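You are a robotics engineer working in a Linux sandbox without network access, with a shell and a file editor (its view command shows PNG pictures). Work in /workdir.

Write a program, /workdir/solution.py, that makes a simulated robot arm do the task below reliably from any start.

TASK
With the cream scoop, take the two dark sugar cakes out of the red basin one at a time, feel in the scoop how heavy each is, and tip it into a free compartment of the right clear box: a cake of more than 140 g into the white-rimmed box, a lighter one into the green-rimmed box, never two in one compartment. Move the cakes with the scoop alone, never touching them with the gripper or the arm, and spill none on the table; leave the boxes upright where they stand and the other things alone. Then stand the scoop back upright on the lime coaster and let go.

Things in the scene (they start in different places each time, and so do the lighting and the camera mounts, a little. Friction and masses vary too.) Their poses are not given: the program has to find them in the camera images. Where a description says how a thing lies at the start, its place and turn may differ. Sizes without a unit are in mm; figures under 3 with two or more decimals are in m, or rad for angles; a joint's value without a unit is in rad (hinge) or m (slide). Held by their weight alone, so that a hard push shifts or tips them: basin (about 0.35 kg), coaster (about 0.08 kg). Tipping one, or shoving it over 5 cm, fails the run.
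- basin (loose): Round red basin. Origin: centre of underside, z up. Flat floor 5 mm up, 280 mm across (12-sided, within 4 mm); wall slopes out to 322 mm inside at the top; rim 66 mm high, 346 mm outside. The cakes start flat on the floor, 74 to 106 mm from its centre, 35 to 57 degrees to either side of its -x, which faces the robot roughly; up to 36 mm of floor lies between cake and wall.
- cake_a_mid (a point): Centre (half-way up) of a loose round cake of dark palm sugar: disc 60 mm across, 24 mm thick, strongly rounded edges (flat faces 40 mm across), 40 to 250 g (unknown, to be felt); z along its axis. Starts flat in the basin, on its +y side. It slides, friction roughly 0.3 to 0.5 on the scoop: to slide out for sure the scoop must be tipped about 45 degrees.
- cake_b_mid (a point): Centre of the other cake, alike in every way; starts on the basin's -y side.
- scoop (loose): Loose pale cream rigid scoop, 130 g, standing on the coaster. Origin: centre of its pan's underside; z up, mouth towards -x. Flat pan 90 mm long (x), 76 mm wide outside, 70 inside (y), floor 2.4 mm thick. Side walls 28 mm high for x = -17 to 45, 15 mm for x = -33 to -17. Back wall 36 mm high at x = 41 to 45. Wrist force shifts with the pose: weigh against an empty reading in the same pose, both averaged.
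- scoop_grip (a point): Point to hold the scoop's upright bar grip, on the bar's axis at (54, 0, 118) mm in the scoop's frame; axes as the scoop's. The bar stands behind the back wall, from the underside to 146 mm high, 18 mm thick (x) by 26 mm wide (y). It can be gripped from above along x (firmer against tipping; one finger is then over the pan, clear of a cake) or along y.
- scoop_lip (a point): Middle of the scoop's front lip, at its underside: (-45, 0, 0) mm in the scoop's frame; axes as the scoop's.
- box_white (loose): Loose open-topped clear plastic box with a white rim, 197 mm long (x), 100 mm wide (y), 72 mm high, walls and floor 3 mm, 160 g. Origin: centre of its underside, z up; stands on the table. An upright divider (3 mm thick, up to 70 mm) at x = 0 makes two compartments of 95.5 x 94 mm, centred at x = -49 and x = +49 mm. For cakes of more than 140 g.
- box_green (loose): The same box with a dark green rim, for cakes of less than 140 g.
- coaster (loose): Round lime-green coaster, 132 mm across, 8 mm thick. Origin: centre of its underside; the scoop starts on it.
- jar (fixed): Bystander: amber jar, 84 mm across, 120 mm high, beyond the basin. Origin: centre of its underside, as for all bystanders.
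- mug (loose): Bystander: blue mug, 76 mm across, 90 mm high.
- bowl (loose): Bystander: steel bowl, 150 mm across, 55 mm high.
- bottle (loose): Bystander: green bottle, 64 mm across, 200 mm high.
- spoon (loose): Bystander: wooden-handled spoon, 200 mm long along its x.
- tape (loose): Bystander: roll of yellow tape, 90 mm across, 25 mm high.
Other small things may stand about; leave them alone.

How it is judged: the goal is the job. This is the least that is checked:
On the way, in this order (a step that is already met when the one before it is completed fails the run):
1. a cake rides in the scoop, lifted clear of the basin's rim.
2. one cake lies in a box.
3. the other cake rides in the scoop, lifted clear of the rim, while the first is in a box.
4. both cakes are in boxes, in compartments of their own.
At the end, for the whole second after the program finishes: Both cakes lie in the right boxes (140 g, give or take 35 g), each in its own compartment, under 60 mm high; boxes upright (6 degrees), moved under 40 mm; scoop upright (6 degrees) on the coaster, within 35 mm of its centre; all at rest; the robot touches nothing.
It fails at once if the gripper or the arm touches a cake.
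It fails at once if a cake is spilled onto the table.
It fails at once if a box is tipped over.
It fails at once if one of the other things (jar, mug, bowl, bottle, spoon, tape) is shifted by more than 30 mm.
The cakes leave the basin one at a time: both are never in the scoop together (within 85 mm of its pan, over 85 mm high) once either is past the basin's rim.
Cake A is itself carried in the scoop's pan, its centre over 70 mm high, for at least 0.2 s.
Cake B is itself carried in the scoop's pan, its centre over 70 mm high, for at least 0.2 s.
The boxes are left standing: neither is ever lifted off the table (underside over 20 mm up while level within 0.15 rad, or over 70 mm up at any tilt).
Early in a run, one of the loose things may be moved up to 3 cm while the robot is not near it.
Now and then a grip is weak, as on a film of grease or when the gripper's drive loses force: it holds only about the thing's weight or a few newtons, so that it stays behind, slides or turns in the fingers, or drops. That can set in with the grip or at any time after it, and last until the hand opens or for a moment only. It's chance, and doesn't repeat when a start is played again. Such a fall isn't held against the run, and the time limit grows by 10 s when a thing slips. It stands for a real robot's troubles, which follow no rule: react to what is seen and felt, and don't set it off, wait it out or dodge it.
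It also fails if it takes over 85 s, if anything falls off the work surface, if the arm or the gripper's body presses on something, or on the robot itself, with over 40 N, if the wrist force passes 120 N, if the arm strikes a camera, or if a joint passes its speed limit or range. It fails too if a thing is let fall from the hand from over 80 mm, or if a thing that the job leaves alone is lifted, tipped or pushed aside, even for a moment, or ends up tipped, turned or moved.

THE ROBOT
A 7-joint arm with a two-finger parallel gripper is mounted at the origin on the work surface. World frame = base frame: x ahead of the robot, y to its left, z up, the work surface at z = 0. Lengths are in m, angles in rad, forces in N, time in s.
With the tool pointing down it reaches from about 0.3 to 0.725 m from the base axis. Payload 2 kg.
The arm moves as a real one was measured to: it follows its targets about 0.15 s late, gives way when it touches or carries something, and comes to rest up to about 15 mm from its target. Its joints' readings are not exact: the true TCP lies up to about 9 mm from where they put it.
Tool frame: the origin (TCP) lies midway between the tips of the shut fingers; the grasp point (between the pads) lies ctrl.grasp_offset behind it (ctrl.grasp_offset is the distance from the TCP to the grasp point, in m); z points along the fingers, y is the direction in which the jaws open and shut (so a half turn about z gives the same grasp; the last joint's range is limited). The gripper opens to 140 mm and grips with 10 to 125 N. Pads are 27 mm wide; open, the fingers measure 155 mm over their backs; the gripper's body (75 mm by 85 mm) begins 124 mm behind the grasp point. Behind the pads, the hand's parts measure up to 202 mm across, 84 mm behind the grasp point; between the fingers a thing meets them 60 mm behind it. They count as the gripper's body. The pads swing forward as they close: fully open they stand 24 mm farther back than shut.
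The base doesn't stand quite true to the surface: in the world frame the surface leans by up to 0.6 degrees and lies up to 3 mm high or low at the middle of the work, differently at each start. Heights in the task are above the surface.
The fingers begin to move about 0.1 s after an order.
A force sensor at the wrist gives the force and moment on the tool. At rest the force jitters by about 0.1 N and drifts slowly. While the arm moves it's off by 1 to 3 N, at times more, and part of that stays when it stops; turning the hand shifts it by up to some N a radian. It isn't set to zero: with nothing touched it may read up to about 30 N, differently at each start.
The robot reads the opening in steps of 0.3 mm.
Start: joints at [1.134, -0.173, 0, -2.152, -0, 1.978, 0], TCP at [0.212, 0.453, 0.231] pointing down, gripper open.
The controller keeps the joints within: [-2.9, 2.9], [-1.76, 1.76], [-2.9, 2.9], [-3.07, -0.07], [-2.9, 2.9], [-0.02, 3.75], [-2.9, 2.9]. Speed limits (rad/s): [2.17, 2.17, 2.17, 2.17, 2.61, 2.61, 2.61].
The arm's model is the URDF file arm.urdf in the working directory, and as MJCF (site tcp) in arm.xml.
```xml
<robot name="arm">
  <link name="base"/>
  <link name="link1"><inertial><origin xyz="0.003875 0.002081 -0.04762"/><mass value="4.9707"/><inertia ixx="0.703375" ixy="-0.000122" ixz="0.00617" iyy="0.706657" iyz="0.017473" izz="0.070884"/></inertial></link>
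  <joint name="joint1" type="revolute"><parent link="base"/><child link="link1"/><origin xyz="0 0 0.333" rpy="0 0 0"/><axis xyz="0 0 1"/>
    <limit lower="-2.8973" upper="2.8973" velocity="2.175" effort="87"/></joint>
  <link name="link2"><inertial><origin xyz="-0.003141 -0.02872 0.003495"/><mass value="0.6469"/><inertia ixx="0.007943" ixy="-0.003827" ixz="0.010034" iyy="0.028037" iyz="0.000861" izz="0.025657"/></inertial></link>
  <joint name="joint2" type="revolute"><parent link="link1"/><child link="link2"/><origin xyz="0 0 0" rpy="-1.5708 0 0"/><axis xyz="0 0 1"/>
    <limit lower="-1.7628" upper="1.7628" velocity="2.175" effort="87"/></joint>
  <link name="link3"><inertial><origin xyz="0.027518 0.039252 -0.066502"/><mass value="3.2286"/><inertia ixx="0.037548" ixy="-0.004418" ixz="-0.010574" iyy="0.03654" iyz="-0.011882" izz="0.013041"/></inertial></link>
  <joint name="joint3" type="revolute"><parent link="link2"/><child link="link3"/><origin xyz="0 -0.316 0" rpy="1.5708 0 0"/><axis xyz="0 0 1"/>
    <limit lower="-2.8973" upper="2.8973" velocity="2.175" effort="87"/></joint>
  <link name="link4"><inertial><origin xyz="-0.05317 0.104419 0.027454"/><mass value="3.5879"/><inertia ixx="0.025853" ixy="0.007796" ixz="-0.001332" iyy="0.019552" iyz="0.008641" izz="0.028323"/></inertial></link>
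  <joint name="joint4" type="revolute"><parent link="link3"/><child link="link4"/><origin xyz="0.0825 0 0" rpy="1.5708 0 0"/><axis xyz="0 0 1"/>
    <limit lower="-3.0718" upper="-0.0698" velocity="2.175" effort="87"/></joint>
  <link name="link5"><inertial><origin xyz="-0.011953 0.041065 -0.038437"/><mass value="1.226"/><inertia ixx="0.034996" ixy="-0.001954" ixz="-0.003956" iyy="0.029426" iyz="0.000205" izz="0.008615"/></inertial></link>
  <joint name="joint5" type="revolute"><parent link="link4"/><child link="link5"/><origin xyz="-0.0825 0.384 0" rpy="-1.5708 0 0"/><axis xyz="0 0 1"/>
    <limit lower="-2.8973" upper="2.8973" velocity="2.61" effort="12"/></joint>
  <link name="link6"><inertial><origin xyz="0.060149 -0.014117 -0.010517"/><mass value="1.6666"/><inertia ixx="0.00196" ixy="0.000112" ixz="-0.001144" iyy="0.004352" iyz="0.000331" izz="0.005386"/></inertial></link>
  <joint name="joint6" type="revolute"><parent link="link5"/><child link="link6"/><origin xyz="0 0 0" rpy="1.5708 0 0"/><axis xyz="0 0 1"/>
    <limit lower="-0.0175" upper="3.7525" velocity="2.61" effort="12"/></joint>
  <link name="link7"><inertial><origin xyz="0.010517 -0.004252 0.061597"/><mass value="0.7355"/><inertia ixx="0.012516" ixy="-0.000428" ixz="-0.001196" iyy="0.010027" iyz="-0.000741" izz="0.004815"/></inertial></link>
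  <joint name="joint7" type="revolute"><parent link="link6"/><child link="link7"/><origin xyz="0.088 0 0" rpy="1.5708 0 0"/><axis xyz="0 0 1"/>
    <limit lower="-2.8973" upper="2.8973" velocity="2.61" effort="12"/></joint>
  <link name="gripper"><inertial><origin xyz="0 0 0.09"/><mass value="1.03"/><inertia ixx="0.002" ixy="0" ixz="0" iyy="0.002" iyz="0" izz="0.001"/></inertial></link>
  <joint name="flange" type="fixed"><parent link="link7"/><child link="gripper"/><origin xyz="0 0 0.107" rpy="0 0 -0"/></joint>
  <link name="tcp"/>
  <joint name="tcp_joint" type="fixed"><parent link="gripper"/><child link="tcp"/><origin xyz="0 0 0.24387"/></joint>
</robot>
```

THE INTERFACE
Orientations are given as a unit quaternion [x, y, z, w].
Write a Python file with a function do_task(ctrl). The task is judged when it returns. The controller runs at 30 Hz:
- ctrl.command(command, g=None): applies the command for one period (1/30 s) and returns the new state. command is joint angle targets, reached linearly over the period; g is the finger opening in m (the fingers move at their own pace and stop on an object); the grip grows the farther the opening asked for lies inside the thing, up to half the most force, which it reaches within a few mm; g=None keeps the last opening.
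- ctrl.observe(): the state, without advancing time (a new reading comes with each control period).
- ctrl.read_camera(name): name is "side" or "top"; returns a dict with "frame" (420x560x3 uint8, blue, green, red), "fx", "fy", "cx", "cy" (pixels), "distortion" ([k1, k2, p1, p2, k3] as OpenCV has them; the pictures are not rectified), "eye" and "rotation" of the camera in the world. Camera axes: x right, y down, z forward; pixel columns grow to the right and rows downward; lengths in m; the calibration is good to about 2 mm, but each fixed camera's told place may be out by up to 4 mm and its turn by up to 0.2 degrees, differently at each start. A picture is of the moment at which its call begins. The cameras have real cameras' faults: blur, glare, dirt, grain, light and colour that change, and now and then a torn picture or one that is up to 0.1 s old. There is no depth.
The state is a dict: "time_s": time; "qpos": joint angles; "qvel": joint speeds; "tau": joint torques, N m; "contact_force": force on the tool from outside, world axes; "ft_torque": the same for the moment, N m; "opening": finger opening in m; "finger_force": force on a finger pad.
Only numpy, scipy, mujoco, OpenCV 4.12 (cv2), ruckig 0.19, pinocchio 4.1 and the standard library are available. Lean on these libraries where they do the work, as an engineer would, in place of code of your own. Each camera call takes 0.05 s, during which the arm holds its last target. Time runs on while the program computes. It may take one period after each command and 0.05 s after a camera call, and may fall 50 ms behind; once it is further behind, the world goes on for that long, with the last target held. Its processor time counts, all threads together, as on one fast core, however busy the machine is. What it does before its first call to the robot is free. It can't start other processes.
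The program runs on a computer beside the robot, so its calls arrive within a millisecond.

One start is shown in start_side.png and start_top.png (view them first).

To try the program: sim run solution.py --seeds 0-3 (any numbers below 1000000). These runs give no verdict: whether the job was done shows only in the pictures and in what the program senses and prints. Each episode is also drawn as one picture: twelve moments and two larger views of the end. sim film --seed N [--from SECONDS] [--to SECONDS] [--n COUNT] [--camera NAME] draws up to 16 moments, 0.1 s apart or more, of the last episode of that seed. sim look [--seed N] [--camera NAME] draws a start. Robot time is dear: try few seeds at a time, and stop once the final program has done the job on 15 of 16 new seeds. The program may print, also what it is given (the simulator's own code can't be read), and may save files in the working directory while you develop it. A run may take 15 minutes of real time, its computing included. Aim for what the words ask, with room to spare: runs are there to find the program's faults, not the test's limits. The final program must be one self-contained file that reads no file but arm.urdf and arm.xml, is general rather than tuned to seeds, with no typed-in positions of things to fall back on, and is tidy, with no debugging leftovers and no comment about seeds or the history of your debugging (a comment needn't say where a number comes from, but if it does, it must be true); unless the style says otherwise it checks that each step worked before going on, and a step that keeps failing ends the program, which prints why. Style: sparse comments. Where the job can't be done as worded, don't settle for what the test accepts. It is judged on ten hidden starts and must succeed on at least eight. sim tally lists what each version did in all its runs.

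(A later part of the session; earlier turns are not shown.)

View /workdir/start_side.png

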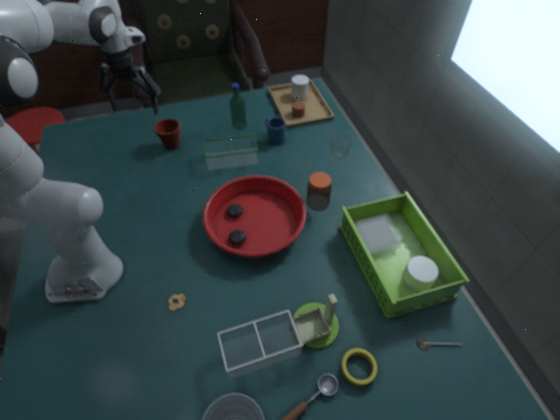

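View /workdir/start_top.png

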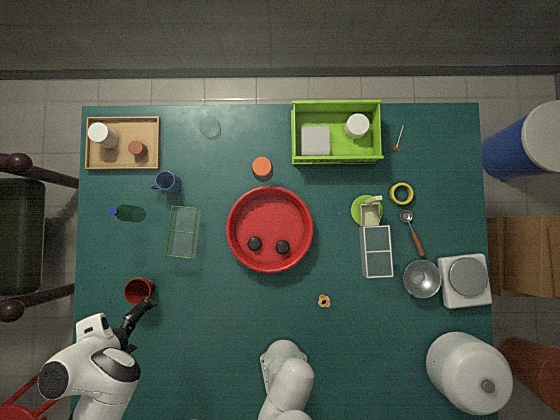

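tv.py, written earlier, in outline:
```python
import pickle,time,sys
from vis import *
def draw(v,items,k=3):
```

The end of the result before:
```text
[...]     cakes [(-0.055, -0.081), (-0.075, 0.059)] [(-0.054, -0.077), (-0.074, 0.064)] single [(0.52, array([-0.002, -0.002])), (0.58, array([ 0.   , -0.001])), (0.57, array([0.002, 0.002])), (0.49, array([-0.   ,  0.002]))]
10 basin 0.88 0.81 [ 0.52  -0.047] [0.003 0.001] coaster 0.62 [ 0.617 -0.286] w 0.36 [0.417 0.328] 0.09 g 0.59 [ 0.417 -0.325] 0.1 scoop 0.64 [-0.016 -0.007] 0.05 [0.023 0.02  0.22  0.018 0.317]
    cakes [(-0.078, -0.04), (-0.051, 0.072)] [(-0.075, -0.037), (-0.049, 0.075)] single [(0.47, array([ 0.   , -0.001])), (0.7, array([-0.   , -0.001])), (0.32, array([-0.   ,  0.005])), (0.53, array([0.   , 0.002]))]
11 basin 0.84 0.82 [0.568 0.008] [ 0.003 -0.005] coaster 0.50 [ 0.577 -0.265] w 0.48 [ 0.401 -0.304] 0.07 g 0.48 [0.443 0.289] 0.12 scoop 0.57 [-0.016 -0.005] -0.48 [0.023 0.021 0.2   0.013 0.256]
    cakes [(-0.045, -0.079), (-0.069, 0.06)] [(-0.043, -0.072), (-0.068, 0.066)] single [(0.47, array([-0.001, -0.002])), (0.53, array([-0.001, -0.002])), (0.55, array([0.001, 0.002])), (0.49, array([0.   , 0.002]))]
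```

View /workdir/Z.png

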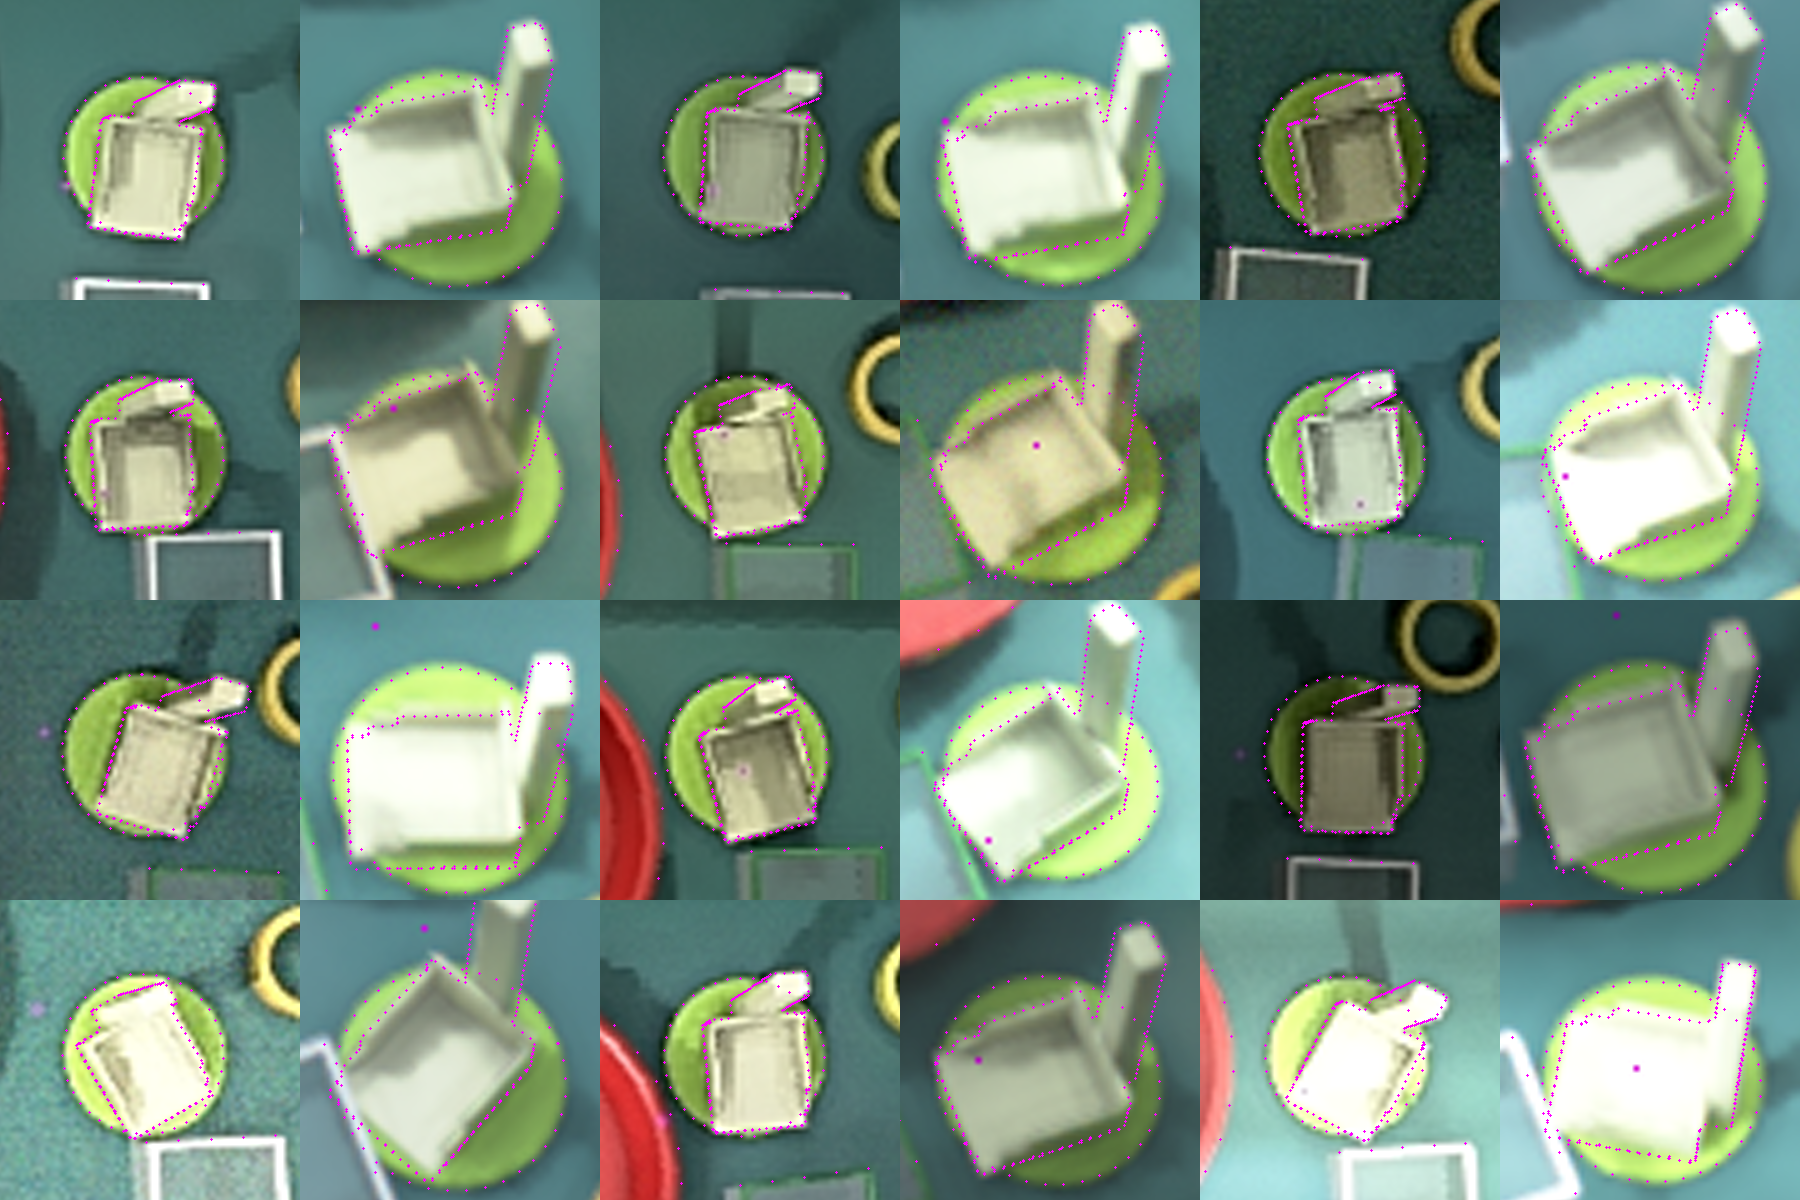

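```bash
cd /workdir; cat > exp1.py <<'E'
import sys,pickle
E
cat vis.py >> exp1.py; cat >> exp1.py <<'E'

M=mujoco.MjModel.from_xml_path('arm.xml'); D=mujoco.MjData(M)
def fk(q):
    D.qpos[:]=q; mujoco.mj_kinematics(M,D); T=np.eye(4); T[:3,:3]=D.site_xmat[0].reshape(3,3); T[:3,3]=D.site_xpos[0]; return T
def ik(T,q,n=4):
    q=q.copy(); J=np.zeros((6,7))
    for _ in range(n):
        C=fk(q); mujoco.mj_comPos(M,D); mujoco.mj_jacSite(M,D,J[:3],J[3:],0)
        e=np.r_[T[:3,3]-C[:3,3],turn_between(C,T)]
        P=J.T@np.linalg.inv(J@J.T+1e-5*np.eye(6)); z=np.zeros(7); z[2]=-0.05*q[2]
        q+=P@e+z-P@J@z
    return q
def do_task(ctrl):
    L=[];marks=[];pics={}
    S=dict(q=ctrl.observe()['qpos'].copy())
    def cmd(g=None):
        s=ctrl.command(S['q'],g); L.append(dict(s,cmd=S['q'].copy())); return s
    def hold(t,g=None):
        for _ in range(int(t*30)): cmd(g)
    def move(T,t,g=None,stop=None,lin=False):
        A=fk(S['q']); r=turn_between(A,T); n=int(t*30)
        for k in range(1,n+1):
            u=k/n; s=u if lin else u**3*(10-15*u+6*u*u); X=np.eye(4)
            X[:3,:3]=Rotation.from_rotvec(r*s).as_matrix()@A[:3,:3]; X[:3,3]=A[:3,3]+s*(T[:3,3]-A[:3,3])
            S['q']=ik(X,S['q']); st=cmd(g)
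            if stop and stop(st): return
    def mark(n): marks.append((n,len(L)))
    def snap(n): pics[n]=({c:[ctrl.read_camera(c) for _ in range(3)] for c in('top','side')},ctrl.observe())
    def F(): return np.mean([l['contact_force'] for l in L[-10:]],0)
    snap('start'); V=[View(pics['start'][0][c]) for c in('top','side')]
    b=find_basin(V[:1])[1]; c=find_coaster(V)[1]; ck=find_cakes(V[:1],b); T=find_scoop(V,c,COASTER_H,.028)[1]
    G=np.eye(4); G[:3,:3]=np.array([[0,-1,0],[-1,0,0],[0,0,-1]]); G[:3,3]=[.054,0,.110-.0188]
    if abs(ik(T@G,np.array([-.5,.3,0,-2,0,2.3,0.]),30)[6])>2 or True:
        print(ik(T@G,np.array([-.5,.3,0,-2,0,2.3,0.]),30))
    qg=ik(shifted(T@G,[0,0,.1]),np.array([-.5,.3,0,-2,0,2.3,0.]),30); q0=S['q'].copy()
    for k in range(1,91):
        u=k/90; S['q']=q0+(qg-q0)*u**3*(10-15*u+6*u*u)+np.sin(np.pi*u)**2*np.array([0,-.2,0,0,0,-.2,0]); cmd(.08)
    hold(.7); mark('hover'); snap('hover')
    move(T@G,1.2); hold(.6); mark('down'); snap('down'); hold(1.2,0.0); mark('grip'); snap('grip')
    move(shifted(T@G,[0,0,.12]),1.2); hold(.7); mark('lift'); snap('lift')
    d=(ck[0]-b)/np.linalg.norm(ck[0]-b); yaw=np.arctan2(-d[1],-d[0])
    at=lambda r,z,p=0: pose((*(b+d*r),z),yaw,p)@pose(-LIP)@G
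    move(at(0.02,.12),2); hold(1); mark('W'); snap('W')
    for i in range(2):
        move(at(0.02,.06),.8); hold(.3); mark('low'); move(at(.02,.12),.8); hold(1); mark('W')
        move(at(0.08,.12),.8); hold(.3); move(at(.02,.12),.8); hold(1); mark('Wx')
    move(at(0.02,.03,-.1),1.2); hold(.5); mark('pre'); snap('pre'); f0=F()
    move(at(0.02,-.03,-.1),3,lin=True,stop=lambda s:s['contact_force'][2]-f0[2]>3.5); hold(.6); mark('touch'); snap('touch')
    A=fk(S['q'])
    move(shifted(A,[*(d*.113),0]),3,lin=True); hold(.5); mark('swept'); snap('swept')
    move(at(.125,.03,.15),1); move(at(.02,.06),1); hold(.3);snap('low'); move(at(.02,.12),.8); hold(1); mark('W'); snap('W2')
    move(at(0.02,.06),.8); hold(.3); move(at(.02,.12),.8); hold(1); mark('W')
    pickle.dump((L,marks,pics,b,d,G,T),open('/workdir/e1.pkl','wb'))
    np.set_printoptions(precision=3,suppress=True,linewidth=200)
    for n,k in marks:
        l=L[k-1]; print(n,round(l['time_s'],1),'err',((fk(l['qpos'])-fk(l['cmd']))[:3,3]*1000).round(1),'dq',((l['qpos']-l['cmd'])*1000).round(1),'F',np.mean([x['contact_force'] for x in L[k-10:k]],0),np.mean([x['ft_torque'] for x in L[k-10:k]],0),round(l['opening'],4),round(l['finger_force'],1))
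E
time sim run exp1.py --seeds 0; ls pics; python -c "import matplotlib"
```

```text
seed 0: ran (42.33 s, 0.33 s of it while the program computed)
  peaks (forces smoothed over 0.04 s; joint_speed as a share of its limit): {'wrist_N': 6.4, 'joint_speed': 0.45}
  printed:
    [-0.40987749  0.56877255 -0.06408459 -1.48333042  0.03889075  2.05086167
      1.17666124]
    hover 4.2 err [-10.1  -0.4  -0.8] dq [ 13.6 -14.  -12.7 -21.4 -17.5  -7.9  -8.9] F [ 2.702  0.907 -9.434] [ 0.211 -0.009  0.014] 0.0801 0.0
    down 6.2 err [-5.3  3.7 -0.6] dq [ 17.8   2.1 -21.1   6.3  13.1 -25.1 -16. ] F [ 2.933  1.021 -9.369] [ 0.161 -0.005  0.019] 0.0801 0.0
    grip 7.8 err [-4.3  3.5 -0.2] dq [ 17.6   2.  -20.6   6.5  13.1 -22.6 -15.8] F [ 2.816  1.14  -8.74 ] [ 0.202 -0.062  0.015] 0.0169 60.9
    lift 9.9 err [ 2.   1.3 -3.7] dq [ 16.9 -10.  -21.2 -27.7  14.   28.  -15.8] F [  2.94    0.662 -10.652] [0.18  0.054 0.015] 0.0169 60.7
    W 13.2 err [-9.5  0.7 -2.3] dq [-18.5 -13.2  21.1 -22.6   0.   -6.4  18.1] F [  4.626   1.916 -10.458] [ 0.125 -0.059 -0.006] 0.0169 60.7
    low 14.7 err [-5.7 -0.  -4. ] dq [-18.4   9.4  22.1   8.8  -7.5 -22.   20.1] F [  4.3     1.64  -10.783] [ 0.129 -0.071 -0.003] 0.0169 60.7
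    W 16.4 err [ 2.4  0.5 -3.3] dq [-18.3  -3.3  22.3 -15.9  -8.2  23.4  20. ] F [  4.571   2.064 -10.563] [0.145 0.024 0.002] 0.0169 60.6
    Wx 19.4 err [ 0.4 -1.1 -3.3] dq [ -5.4 -13.8   6.6 -32.1  -6.4  31.4 -11. ] F [  4.388   1.739 -10.642] [ 0.135  0.047 -0.005] 0.0169 60.6
    low 20.4 err [-5.5 -1.5 -4.1] dq [ -8.9   9.1  10.9   8.1  -8.1 -21.4 -10. ] F [  4.35    1.601 -10.743] [ 0.151 -0.076 -0.003] 0.0169 60.7
    W 22.2 err [ 2.6 -0.9 -3.3] dq [ -9.2  -3.3  11.2 -15.9  -8.2  23.5  -9.8] F [  4.504   2.254 -10.751] [ 0.155  0.033 -0.   ] 0.0169 60.6
    Wx 25.1 err [ 0.4 -1.1 -3.3] dq [ -5.4 -13.8   6.6 -32.1  -6.4  31.4 -11. ] F [  3.943   2.144 -10.42 ] [0.153 0.06  0.002] 0.0169 60.6
    pre 26.9 err [-2.3 -2.7 -5.7] dq [  1.5  23.1   2.8  27.7 -25.7 -31.2  28.3] F [  4.121   1.634 -10.521] [ 0.014  0.176 -0.006] 0.0169 60.6
    touch 29.1 err [-7.7 -3.2  2.2] dq [ -0.6  -5.3   4.3   5.8 -26.4 -34.6  29.2] F [ 4.296  1.785 -6.519] [-0.096  0.529 -0.007] 0.0169 61.0
    swept 33.0 err [ 2.6 -0.6  2. ] dq [  3.8  15.1   1.3  31.5 -22.9 -30.4  29.4] F [ 6.116  2.7   -3.619] [ 0.338 -0.158  0.015] 0.0169 61.4
    W 37.6 err [ 3.2 -3.  -5.9] dq [-14.8   0.5  17.8 -16.7 -17.6  26.7  -2.1] F [  4.716   1.744 -12.584] [ 0.298 -0.107 -0.007] 0.0169 60.8
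    W 40.9 err [ 3.  -3.  -5.7] dq [-15.3  -0.7  18.5 -17.8 -17.8  26.9  -1.9] F [  4.4     2.02  -12.866] [ 0.306 -0.099 -0.   ] 0.0169 60.8
seed 0 drawn, picture: /workdir/pics/film_13_0.png
1 run
film_13_0.png
look_1.png
look_2.png
look_3.png
look_4.png
look_5.png
look_6.png

real	1m16.584s
user	0m0.033s
sys	0m0.008s
Traceback (most recent call last):
  File "<string>", line 1, in <module>
    import matplotlib
ModuleNotFoundError: No module named 'matplotlib'
```

View /workdir/pics/film_13_0.png

```bash
cd /workdir; cat > plot.py <<'E'
import cv2,numpy as np
def plot(t,series,fn,W=1800,H=220,marks=()):
    rows=[]
    for name,y in series:
        y=np.array(y,float).reshape(len(t),-1); im=np.full((H,W,3),255,np.uint8); lo,hi=y.min(),y.max()+1e-9
        X=lambda x:(np.array(x)-t[0])/(t[-1]-t[0])*(W-60)+55
        for s in range(int(t[0])+1,int(t[-1])+1): cv2.line(im,(int(X(s)),0),(int(X(s)),H),(230,230,230)); cv2.putText(im,str(s),(int(X(s)),H-2),0,.35,(0,0,0))
        for v in np.linspace(lo,hi,5): yy=int(H-12-(v-lo)/(hi-lo)*(H-24)); cv2.line(im,(55,yy),(W,yy),(230,230,230)); cv2.putText(im,'%.3g'%v,(0,yy+3),0,.4,(0,0,0))
        for j in range(y.shape[1]): cv2.polylines(im,[np.c_[X(t),H-12-(y[:,j]-lo)/(hi-lo)*(H-24)].astype(np.int32)],False,[(0,0,255),(0,160,0),(255,0,0),(0,0,0),(200,0,200),(0,180,220),(200,200,0)][j],1)
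        cv2.putText(im,name,(70,14),0,.5,(0,0,0)); rows.append(im)
    cv2.imwrite(fn,np.vstack(rows))
E
python -c "
from exp1 import *; from plot import *
L,marks,pics,b,d,G,T=pickle.load(open('e1.pkl','rb'))
t=[l['time_s'] for l in L]; g=lambda k:np.array([l[k] for l in L])
F=g('contact_force')-g('contact_force')[0]
plot(t,[('Fxy',F[:,:2]),('Fz',F[:,2]),('M',g('ft_torque')),('dq',np.clip(g('qpos')-g('cmd'),-.06,.06)),('err',np.clip([(fk(l['qpos'])-fk(l['cmd']))[:3,3] for l in L],-.02,.02)),('z',np.clip([fk(l['qpos'])[2,3] for l in L],0,.14)),('tau',g('tau'))],'P.png')
O=[]
for n,(p,s) in pics.items():
  r=[]
  for c in('top','side'):
    v=View(p[c]); S=fk(s['qpos'])@np.linalg.inv(G); u=v.project(apply(S,[0,0,.05])).astype(int)
    if n!='start': r.append(cv2.resize(v.image[u[1]-55:u[1]+55,u[0]-55:u[0]+55].astype(np.uint8),None,fx=2.8,fy=2.8,interpolation=cv2.INTER_CUBIC))
  if r:O.append(np.hstack(r))
O+=[O[0]*0]*2
cv2.imwrite('Z.png',np.vstack([np.hstack(O[i:i+3]) for i in range(0,12,3)]))
"
```

View /workdir/P.png

View /workdir/Z.png

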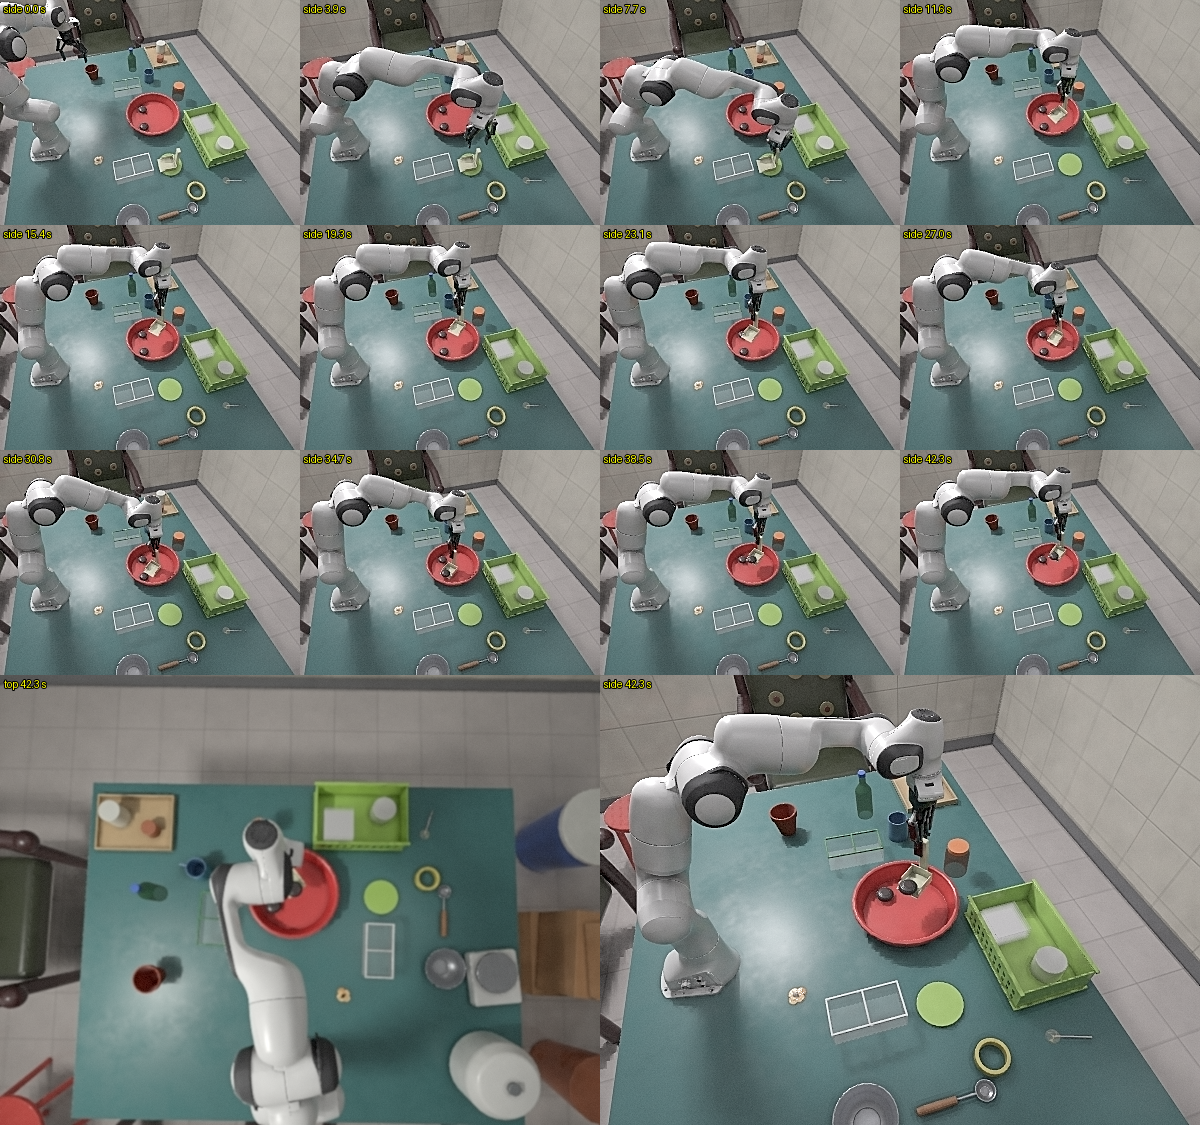

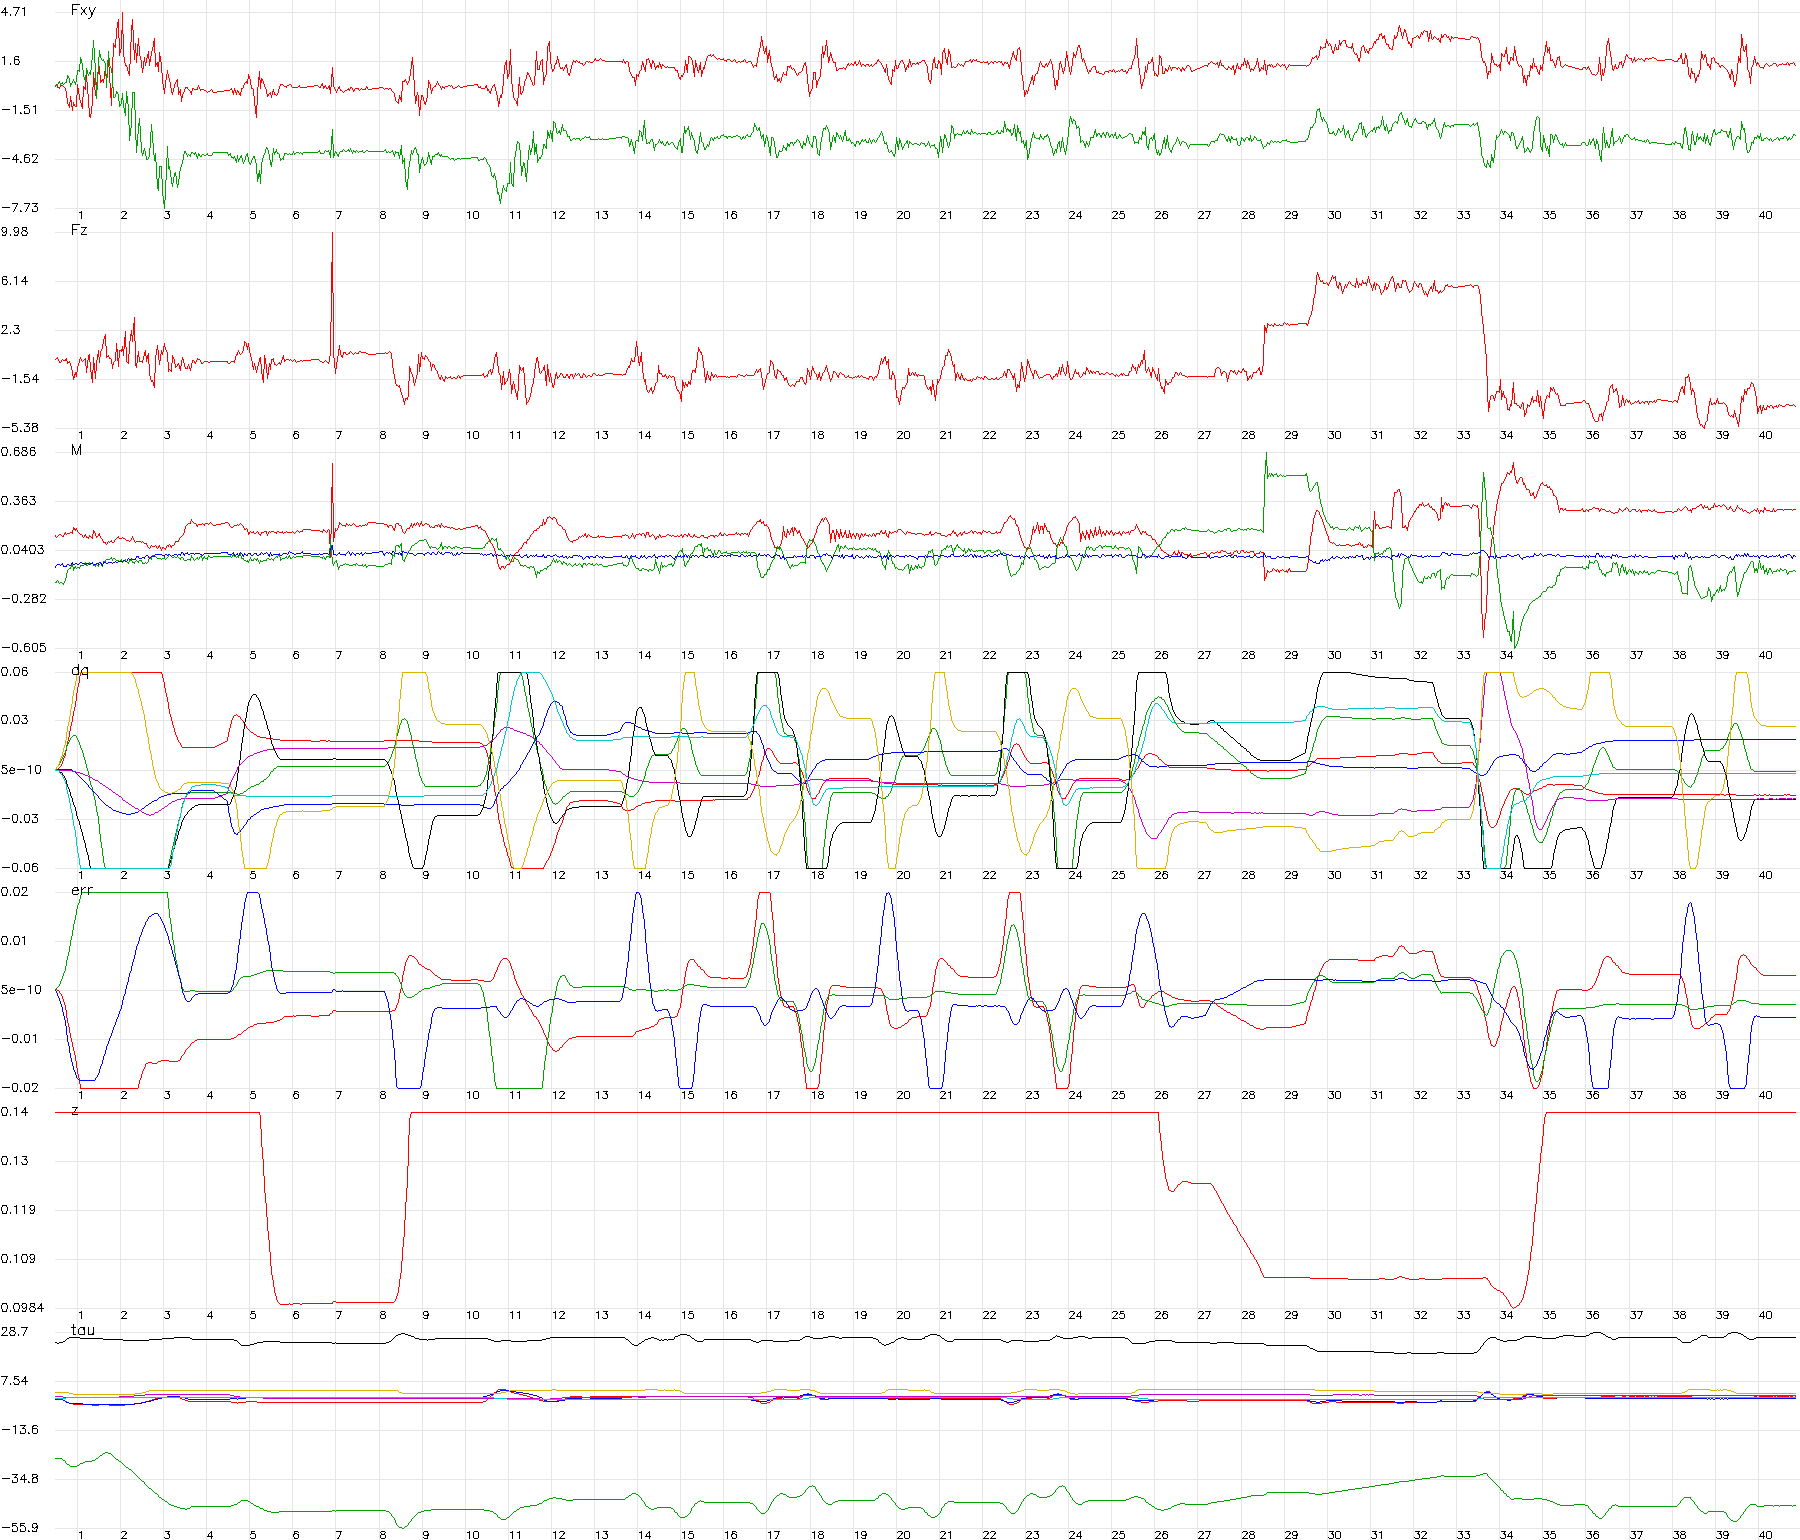

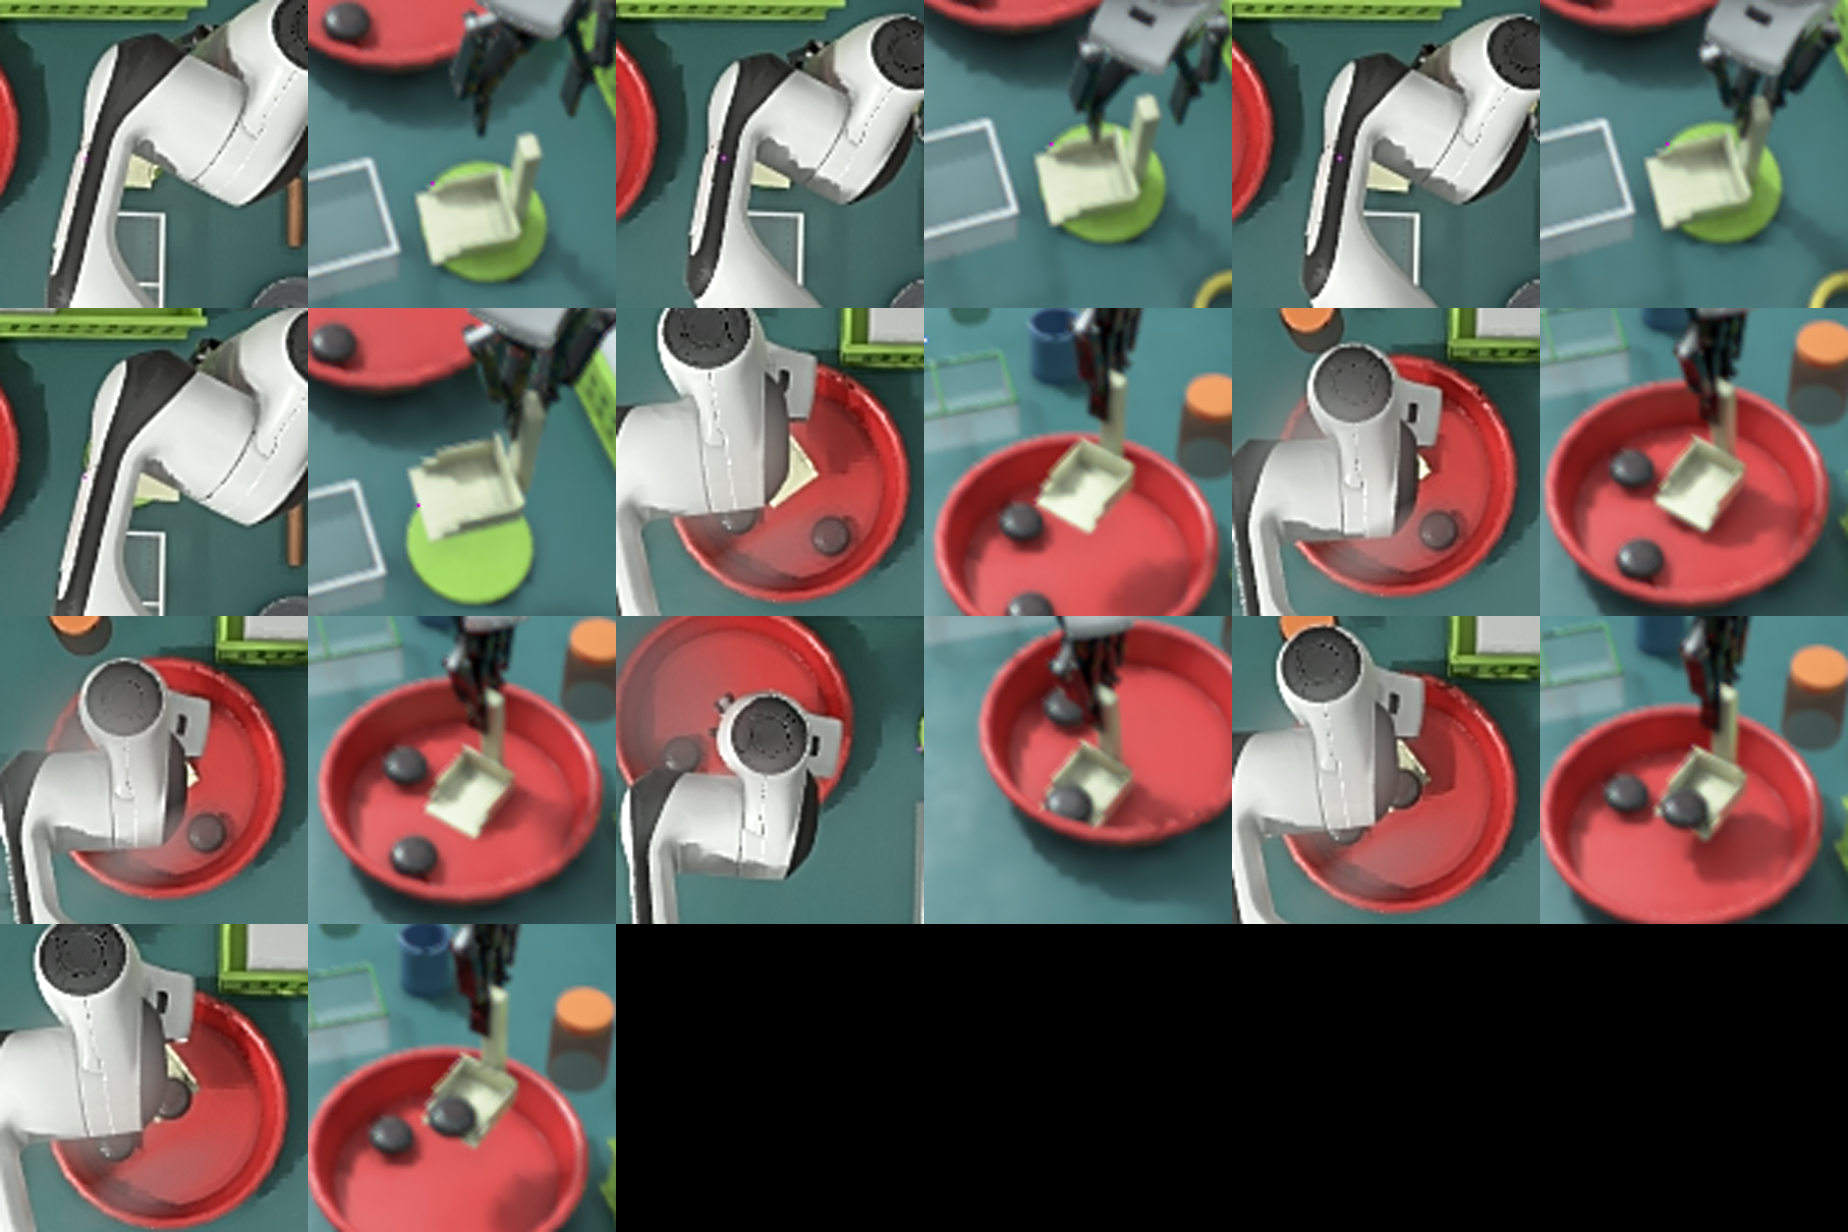

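```bash
cd /workdir; cat > an1.py <<'E'
from exp1 import *; from plot import *
import time
np.set_printoptions(precision=3,suppress=True,linewidth=200)
L,marks,pics,b,d,G,T=pickle.load(open('e1.pkl','rb'))
def res(l):
    D.qpos[:]=l['qpos']; D.qvel[:]=0; mujoco.mj_forward(M,D); J=np.zeros((6,7)); mujoco.mj_jacSite(M,D,J[:3],J[3:],0); return l['tau']-D.qfrc_bias,J
for n,k in marks:
    r=np.array([res(l)[0] for l in L[k-10:k]]); J=res(L[k-1])[1]
    print(n,r.mean(0),r.std(0)[[1,3]],-np.linalg.lstsq(J.T,r.mean(0),rcond=None)[0],np.mean([l['contact_force'][2] for l in L[k-10:k]]).round(2), np.std([l['contact_force'][2] for l in L[k-10:k]]).round(2),turn_between(fk(L[k-1]['cmd']),fk(L[k-1]['qpos'])))
from tv import draw
O=[]
for n,(p,s) in pics.items():
    if n=='start':continue
    v=View(p['side']); S=fk(s['qpos'])@np.linalg.inv(G) if n not in('hover','down') else T
    t=time.process_time()
    sc,Fi=fit_scoop([v],S,[.008,.008,.003,.04,.02,.03],top=.08,pivot=(0,0,.02))
    print(n,round(sc,2),(Fi-S)[:3,3]*1000,Rotation.from_matrix(S[:3,:3].T@Fi[:3,:3]).as_rotvec(),time.process_time()-t)
    im=draw(v,[apply(Fi,silhouette(v,Fi,.08)[0])],5); u=(v.project(apply(S,[0,0,.04]))*5).astype(int); O.append(im[u[1]-170:u[1]+170,u[0]-170:u[0]+170])
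cv2.imwrite('Z.png',np.vstack([np.hstack(O[:5]),np.hstack(O[5:])]))
# tipping reach
for xy in [(.33,-.28),(.34,.33),(.36,.28),(.45,-.3),(.56,.39),(.43,-.38)]:
  for yaw in (0,np.pi/2,-np.pi/2):
    q=np.array([np.arctan2(xy[1],xy[0]),0,0,-2.2,0,2.2,1.5])
    for p in np.linspace(0,-.85,8): q=ik(pose((*xy,.085),yaw,p)@pose(-LIP)@G,q,30)
    print(xy,round(yaw,1),q)
E
python an1.py
```

View /workdir/Z.png

```text
hover [-1.294  0.169  0.281  1.538  0.99   0.895  0.37 ] [0.005 0.004] [-7.459  4.768 -1.208 -2.362 -1.38   0.324] -9.43 0.07 [-0.013  0.023  0.015]
down [-1.619 -0.604  0.423  0.52  -0.43   1.081  0.37 ] [0.006 0.006] [1.776 0.372 1.059 0.286 1.716 0.05 ] -9.37 0.07 [0.01  0.018 0.01 ]
grip [-1.699 -0.383  0.322  0.303 -0.44   0.929  0.371] [0.006 0.004] [1.944 0.428 1.193 0.23  1.636 0.055] -8.74 0.05 [0.009 0.016 0.01 ]
lift [-1.607 -1.32   0.404  1.949 -0.547 -0.511  0.37 ] [0.009 0.007] [-7.141  4.689 -6.176 -2.056 -3.501  0.084] -10.65 0.09 [-0.002 -0.011  0.011]
W [ 0.677 -0.506 -1.008  2.186 -0.166  0.985 -0.371] [0.005 0.007] [-8.113 -0.635 -2.316  0.59  -2.013 -0.203] -10.46 0.05 [ 0.005  0.016 -0.017]
low [ 0.678 -2.811 -0.988  1.709  0.146  1.166 -0.371] [0.278 0.344] [ 2.605  0.6   -2.024 -0.11   1.941 -0.133] -10.78 0.61 [-0.001  0.023 -0.015]
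W [ 0.682 -1.39  -1.027  1.389  0.215 -0.535 -0.371] [0.004 0.007] [-3.449 -0.042 -4.598  0.254 -2.144 -0.158] -10.56 0.06 [ 0.002 -0.011 -0.015]
Wx [-0.123 -0.825 -0.502  2.09   0.373 -0.54   0.37 ] [0.005 0.003] [-8.903 -1.203 -5.808  0.386 -4.202  0.44 ] -10.64 0.1 [-0.002 -0.013  0.014]
low [-0.058 -2.877 -0.76   1.777  0.421  1.166  0.374] [0.293 0.33 ] [ 2.572  0.186 -2.175 -0.227  1.887  0.479] -10.74 0.53 [-0.005  0.022  0.014]
W [ 0.059 -1.393 -0.7    1.385  0.435 -0.536  0.357] [0.006 0.004] [-3.31  -0.621 -4.584  0.196 -2.124  0.467] -10.75 0.07 [-0.002 -0.011  0.014]
Wx [-0.126 -0.825 -0.501  2.095  0.375 -0.542  0.37 ] [0.006 0.005] [-8.93  -1.202 -5.822  0.383 -4.215  0.439] -10.42 0.1 [-0.002 -0.013  0.014]
pre [-1.091 -3.519 -0.886  0.631  0.997  1.19  -0.371] [0.142 0.09 ] [ 9.286  3.335 -1.788 -2.361  4.129 -0.276] -10.52 0.12 [-0.02   0.026 -0.009]
touch [-0.906  1.196 -0.898 -0.419  1.013  1.165 -0.378] [0.004 0.007] [-0.011  2.324  4.397 -2.144  1.562 -0.352] -6.52 0.08 [-0.019  0.023 -0.009]
swept [-1.413  0.38  -1.255 -2.746  0.827  0.313 -0.355] [0.074 0.064] [ 9.404  3.059  3.948 -2.234  4.061 -0.301] -3.62 0.2 [-0.013  0.016 -0.007]
W [ 0.638 -2.908 -0.666  2.296  0.868 -0.476  0.215] [0.004 0.004] [-2.664 -0.9   -6.825 -0.036 -2.085  0.416] -12.58 0.1 [-0.009 -0.011  0.009]
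W [ 0.642 -2.719 -0.72   2.261  0.868 -0.474  0.218] [0.004 0.003] [-3.13  -0.939 -6.68  -0.009 -2.231  0.427] -12.87 0.06 [-0.009 -0.011  0.009]
hover 0.64 [ 0.434  2.84  -0.173] [-0.005  0.006  0.008] 0.02533809499999995
down 0.64 [ 0.317  2.88  -0.538] [-0.008  0.007  0.008] 0.024739397000000052
grip 0.64 [-0.162 -2.503 -0.617] [-0.02  -0.004  0.027] 0.023888370999999964
lift 0.57 [-0.026 -5.226 -0.401] [-0.014  0.    -0.003] 0.023232195000000067
W 0.67 [ 3.216 -0.037 -0.864] [ 0.016 -0.002  0.002] 0.02496956699999986
pre 0.64 [ 1.874 -0.028 -1.968] [ 0.019 -0.002  0.012] 0.025079477999999877
touch 0.64 [ 1.076 -0.576 -1.968] [-0.003 -0.005  0.024] 0.031656746000000124
swept 0.46 [ 4.741  1.585 -1.89 ] [-0.02  -0.004  0.019] 0.029760507000000214
low 0.63 [ 3.991  0.692 -1.347] [ 0.048 -0.009  0.034] 0.030587491999999994
W2 0.65 [ 3.908 -0.855 -0.444] [ 0.004 -0.     0.009] 0.039041279000000095
(0.33, -0.28) 0 [-0.965 -0.756 -0.202 -2.934  0.946  2.351 -0.207]
(0.33, -0.28) 1.6 [-1.027  0.369 -0.021 -1.642  0.412  1.257 -1.077]
(0.33, -0.28) -1.6 [-0.337 -0.592  0.172 -2.802 -0.937  2.158  3.525]
(0.34, 0.33) 0 [ 1.045 -0.536  0.15  -2.774 -1.041  2.305  3.468]
(0.34, 0.33) 1.6 [ 0.476 -0.511 -0.145 -2.751  1.032  2.269 -0.351]
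(0.34, 0.33) -1.6 [ 1.065  0.537  0.01  -1.382 -0.405  1.163  4.204]
(0.36, 0.28) 0 [ 0.86  -0.698  0.188 -2.904 -1.014  2.436  3.335]
(0.36, 0.28) 1.6 [ 0.293 -0.476 -0.143 -2.711  0.969  2.136 -0.43 ]
(0.36, 0.28) -1.6 [ 0.992  0.419  0.018 -1.57  -0.442  1.251  4.176]
(0.45, -0.3) 0 [-0.701 -0.423 -0.115 -2.702  1.233  2.57  -0.241]
(0.45, -0.3) 1.6 [-0.922  0.676 -0.002 -1.171  0.517  1.163 -0.887]
(0.45, -0.3) -1.6 [-0.233 -0.177  0.071 -2.428 -1.027  2.113  3.607]
(0.56, 0.39) 0 [ 0.785  0.004 -0.002 -2.262 -1.269  2.554  3.364]
(0.56, 0.39) 1.6 [ 0.292  0.179 -0.001 -2.01   1.051  2.163 -0.347]
(0.56, 0.39) -1.6 [ 240.815   19.07    37.656  -59.272 -124.422  -10.317   80.627]
(0.43, -0.38) 0 [-0.946 -0.248 -0.07  -2.526  1.189  2.401 -0.328]
(0.43, -0.38) 1.6 [-1.156  1.217  0.695 -0.323 -0.015  0.828 -0.659]
(0.43, -0.38) -1.6 [-0.434 -0.176  0.061 -2.441 -1.118  2.263  3.53 ]
```

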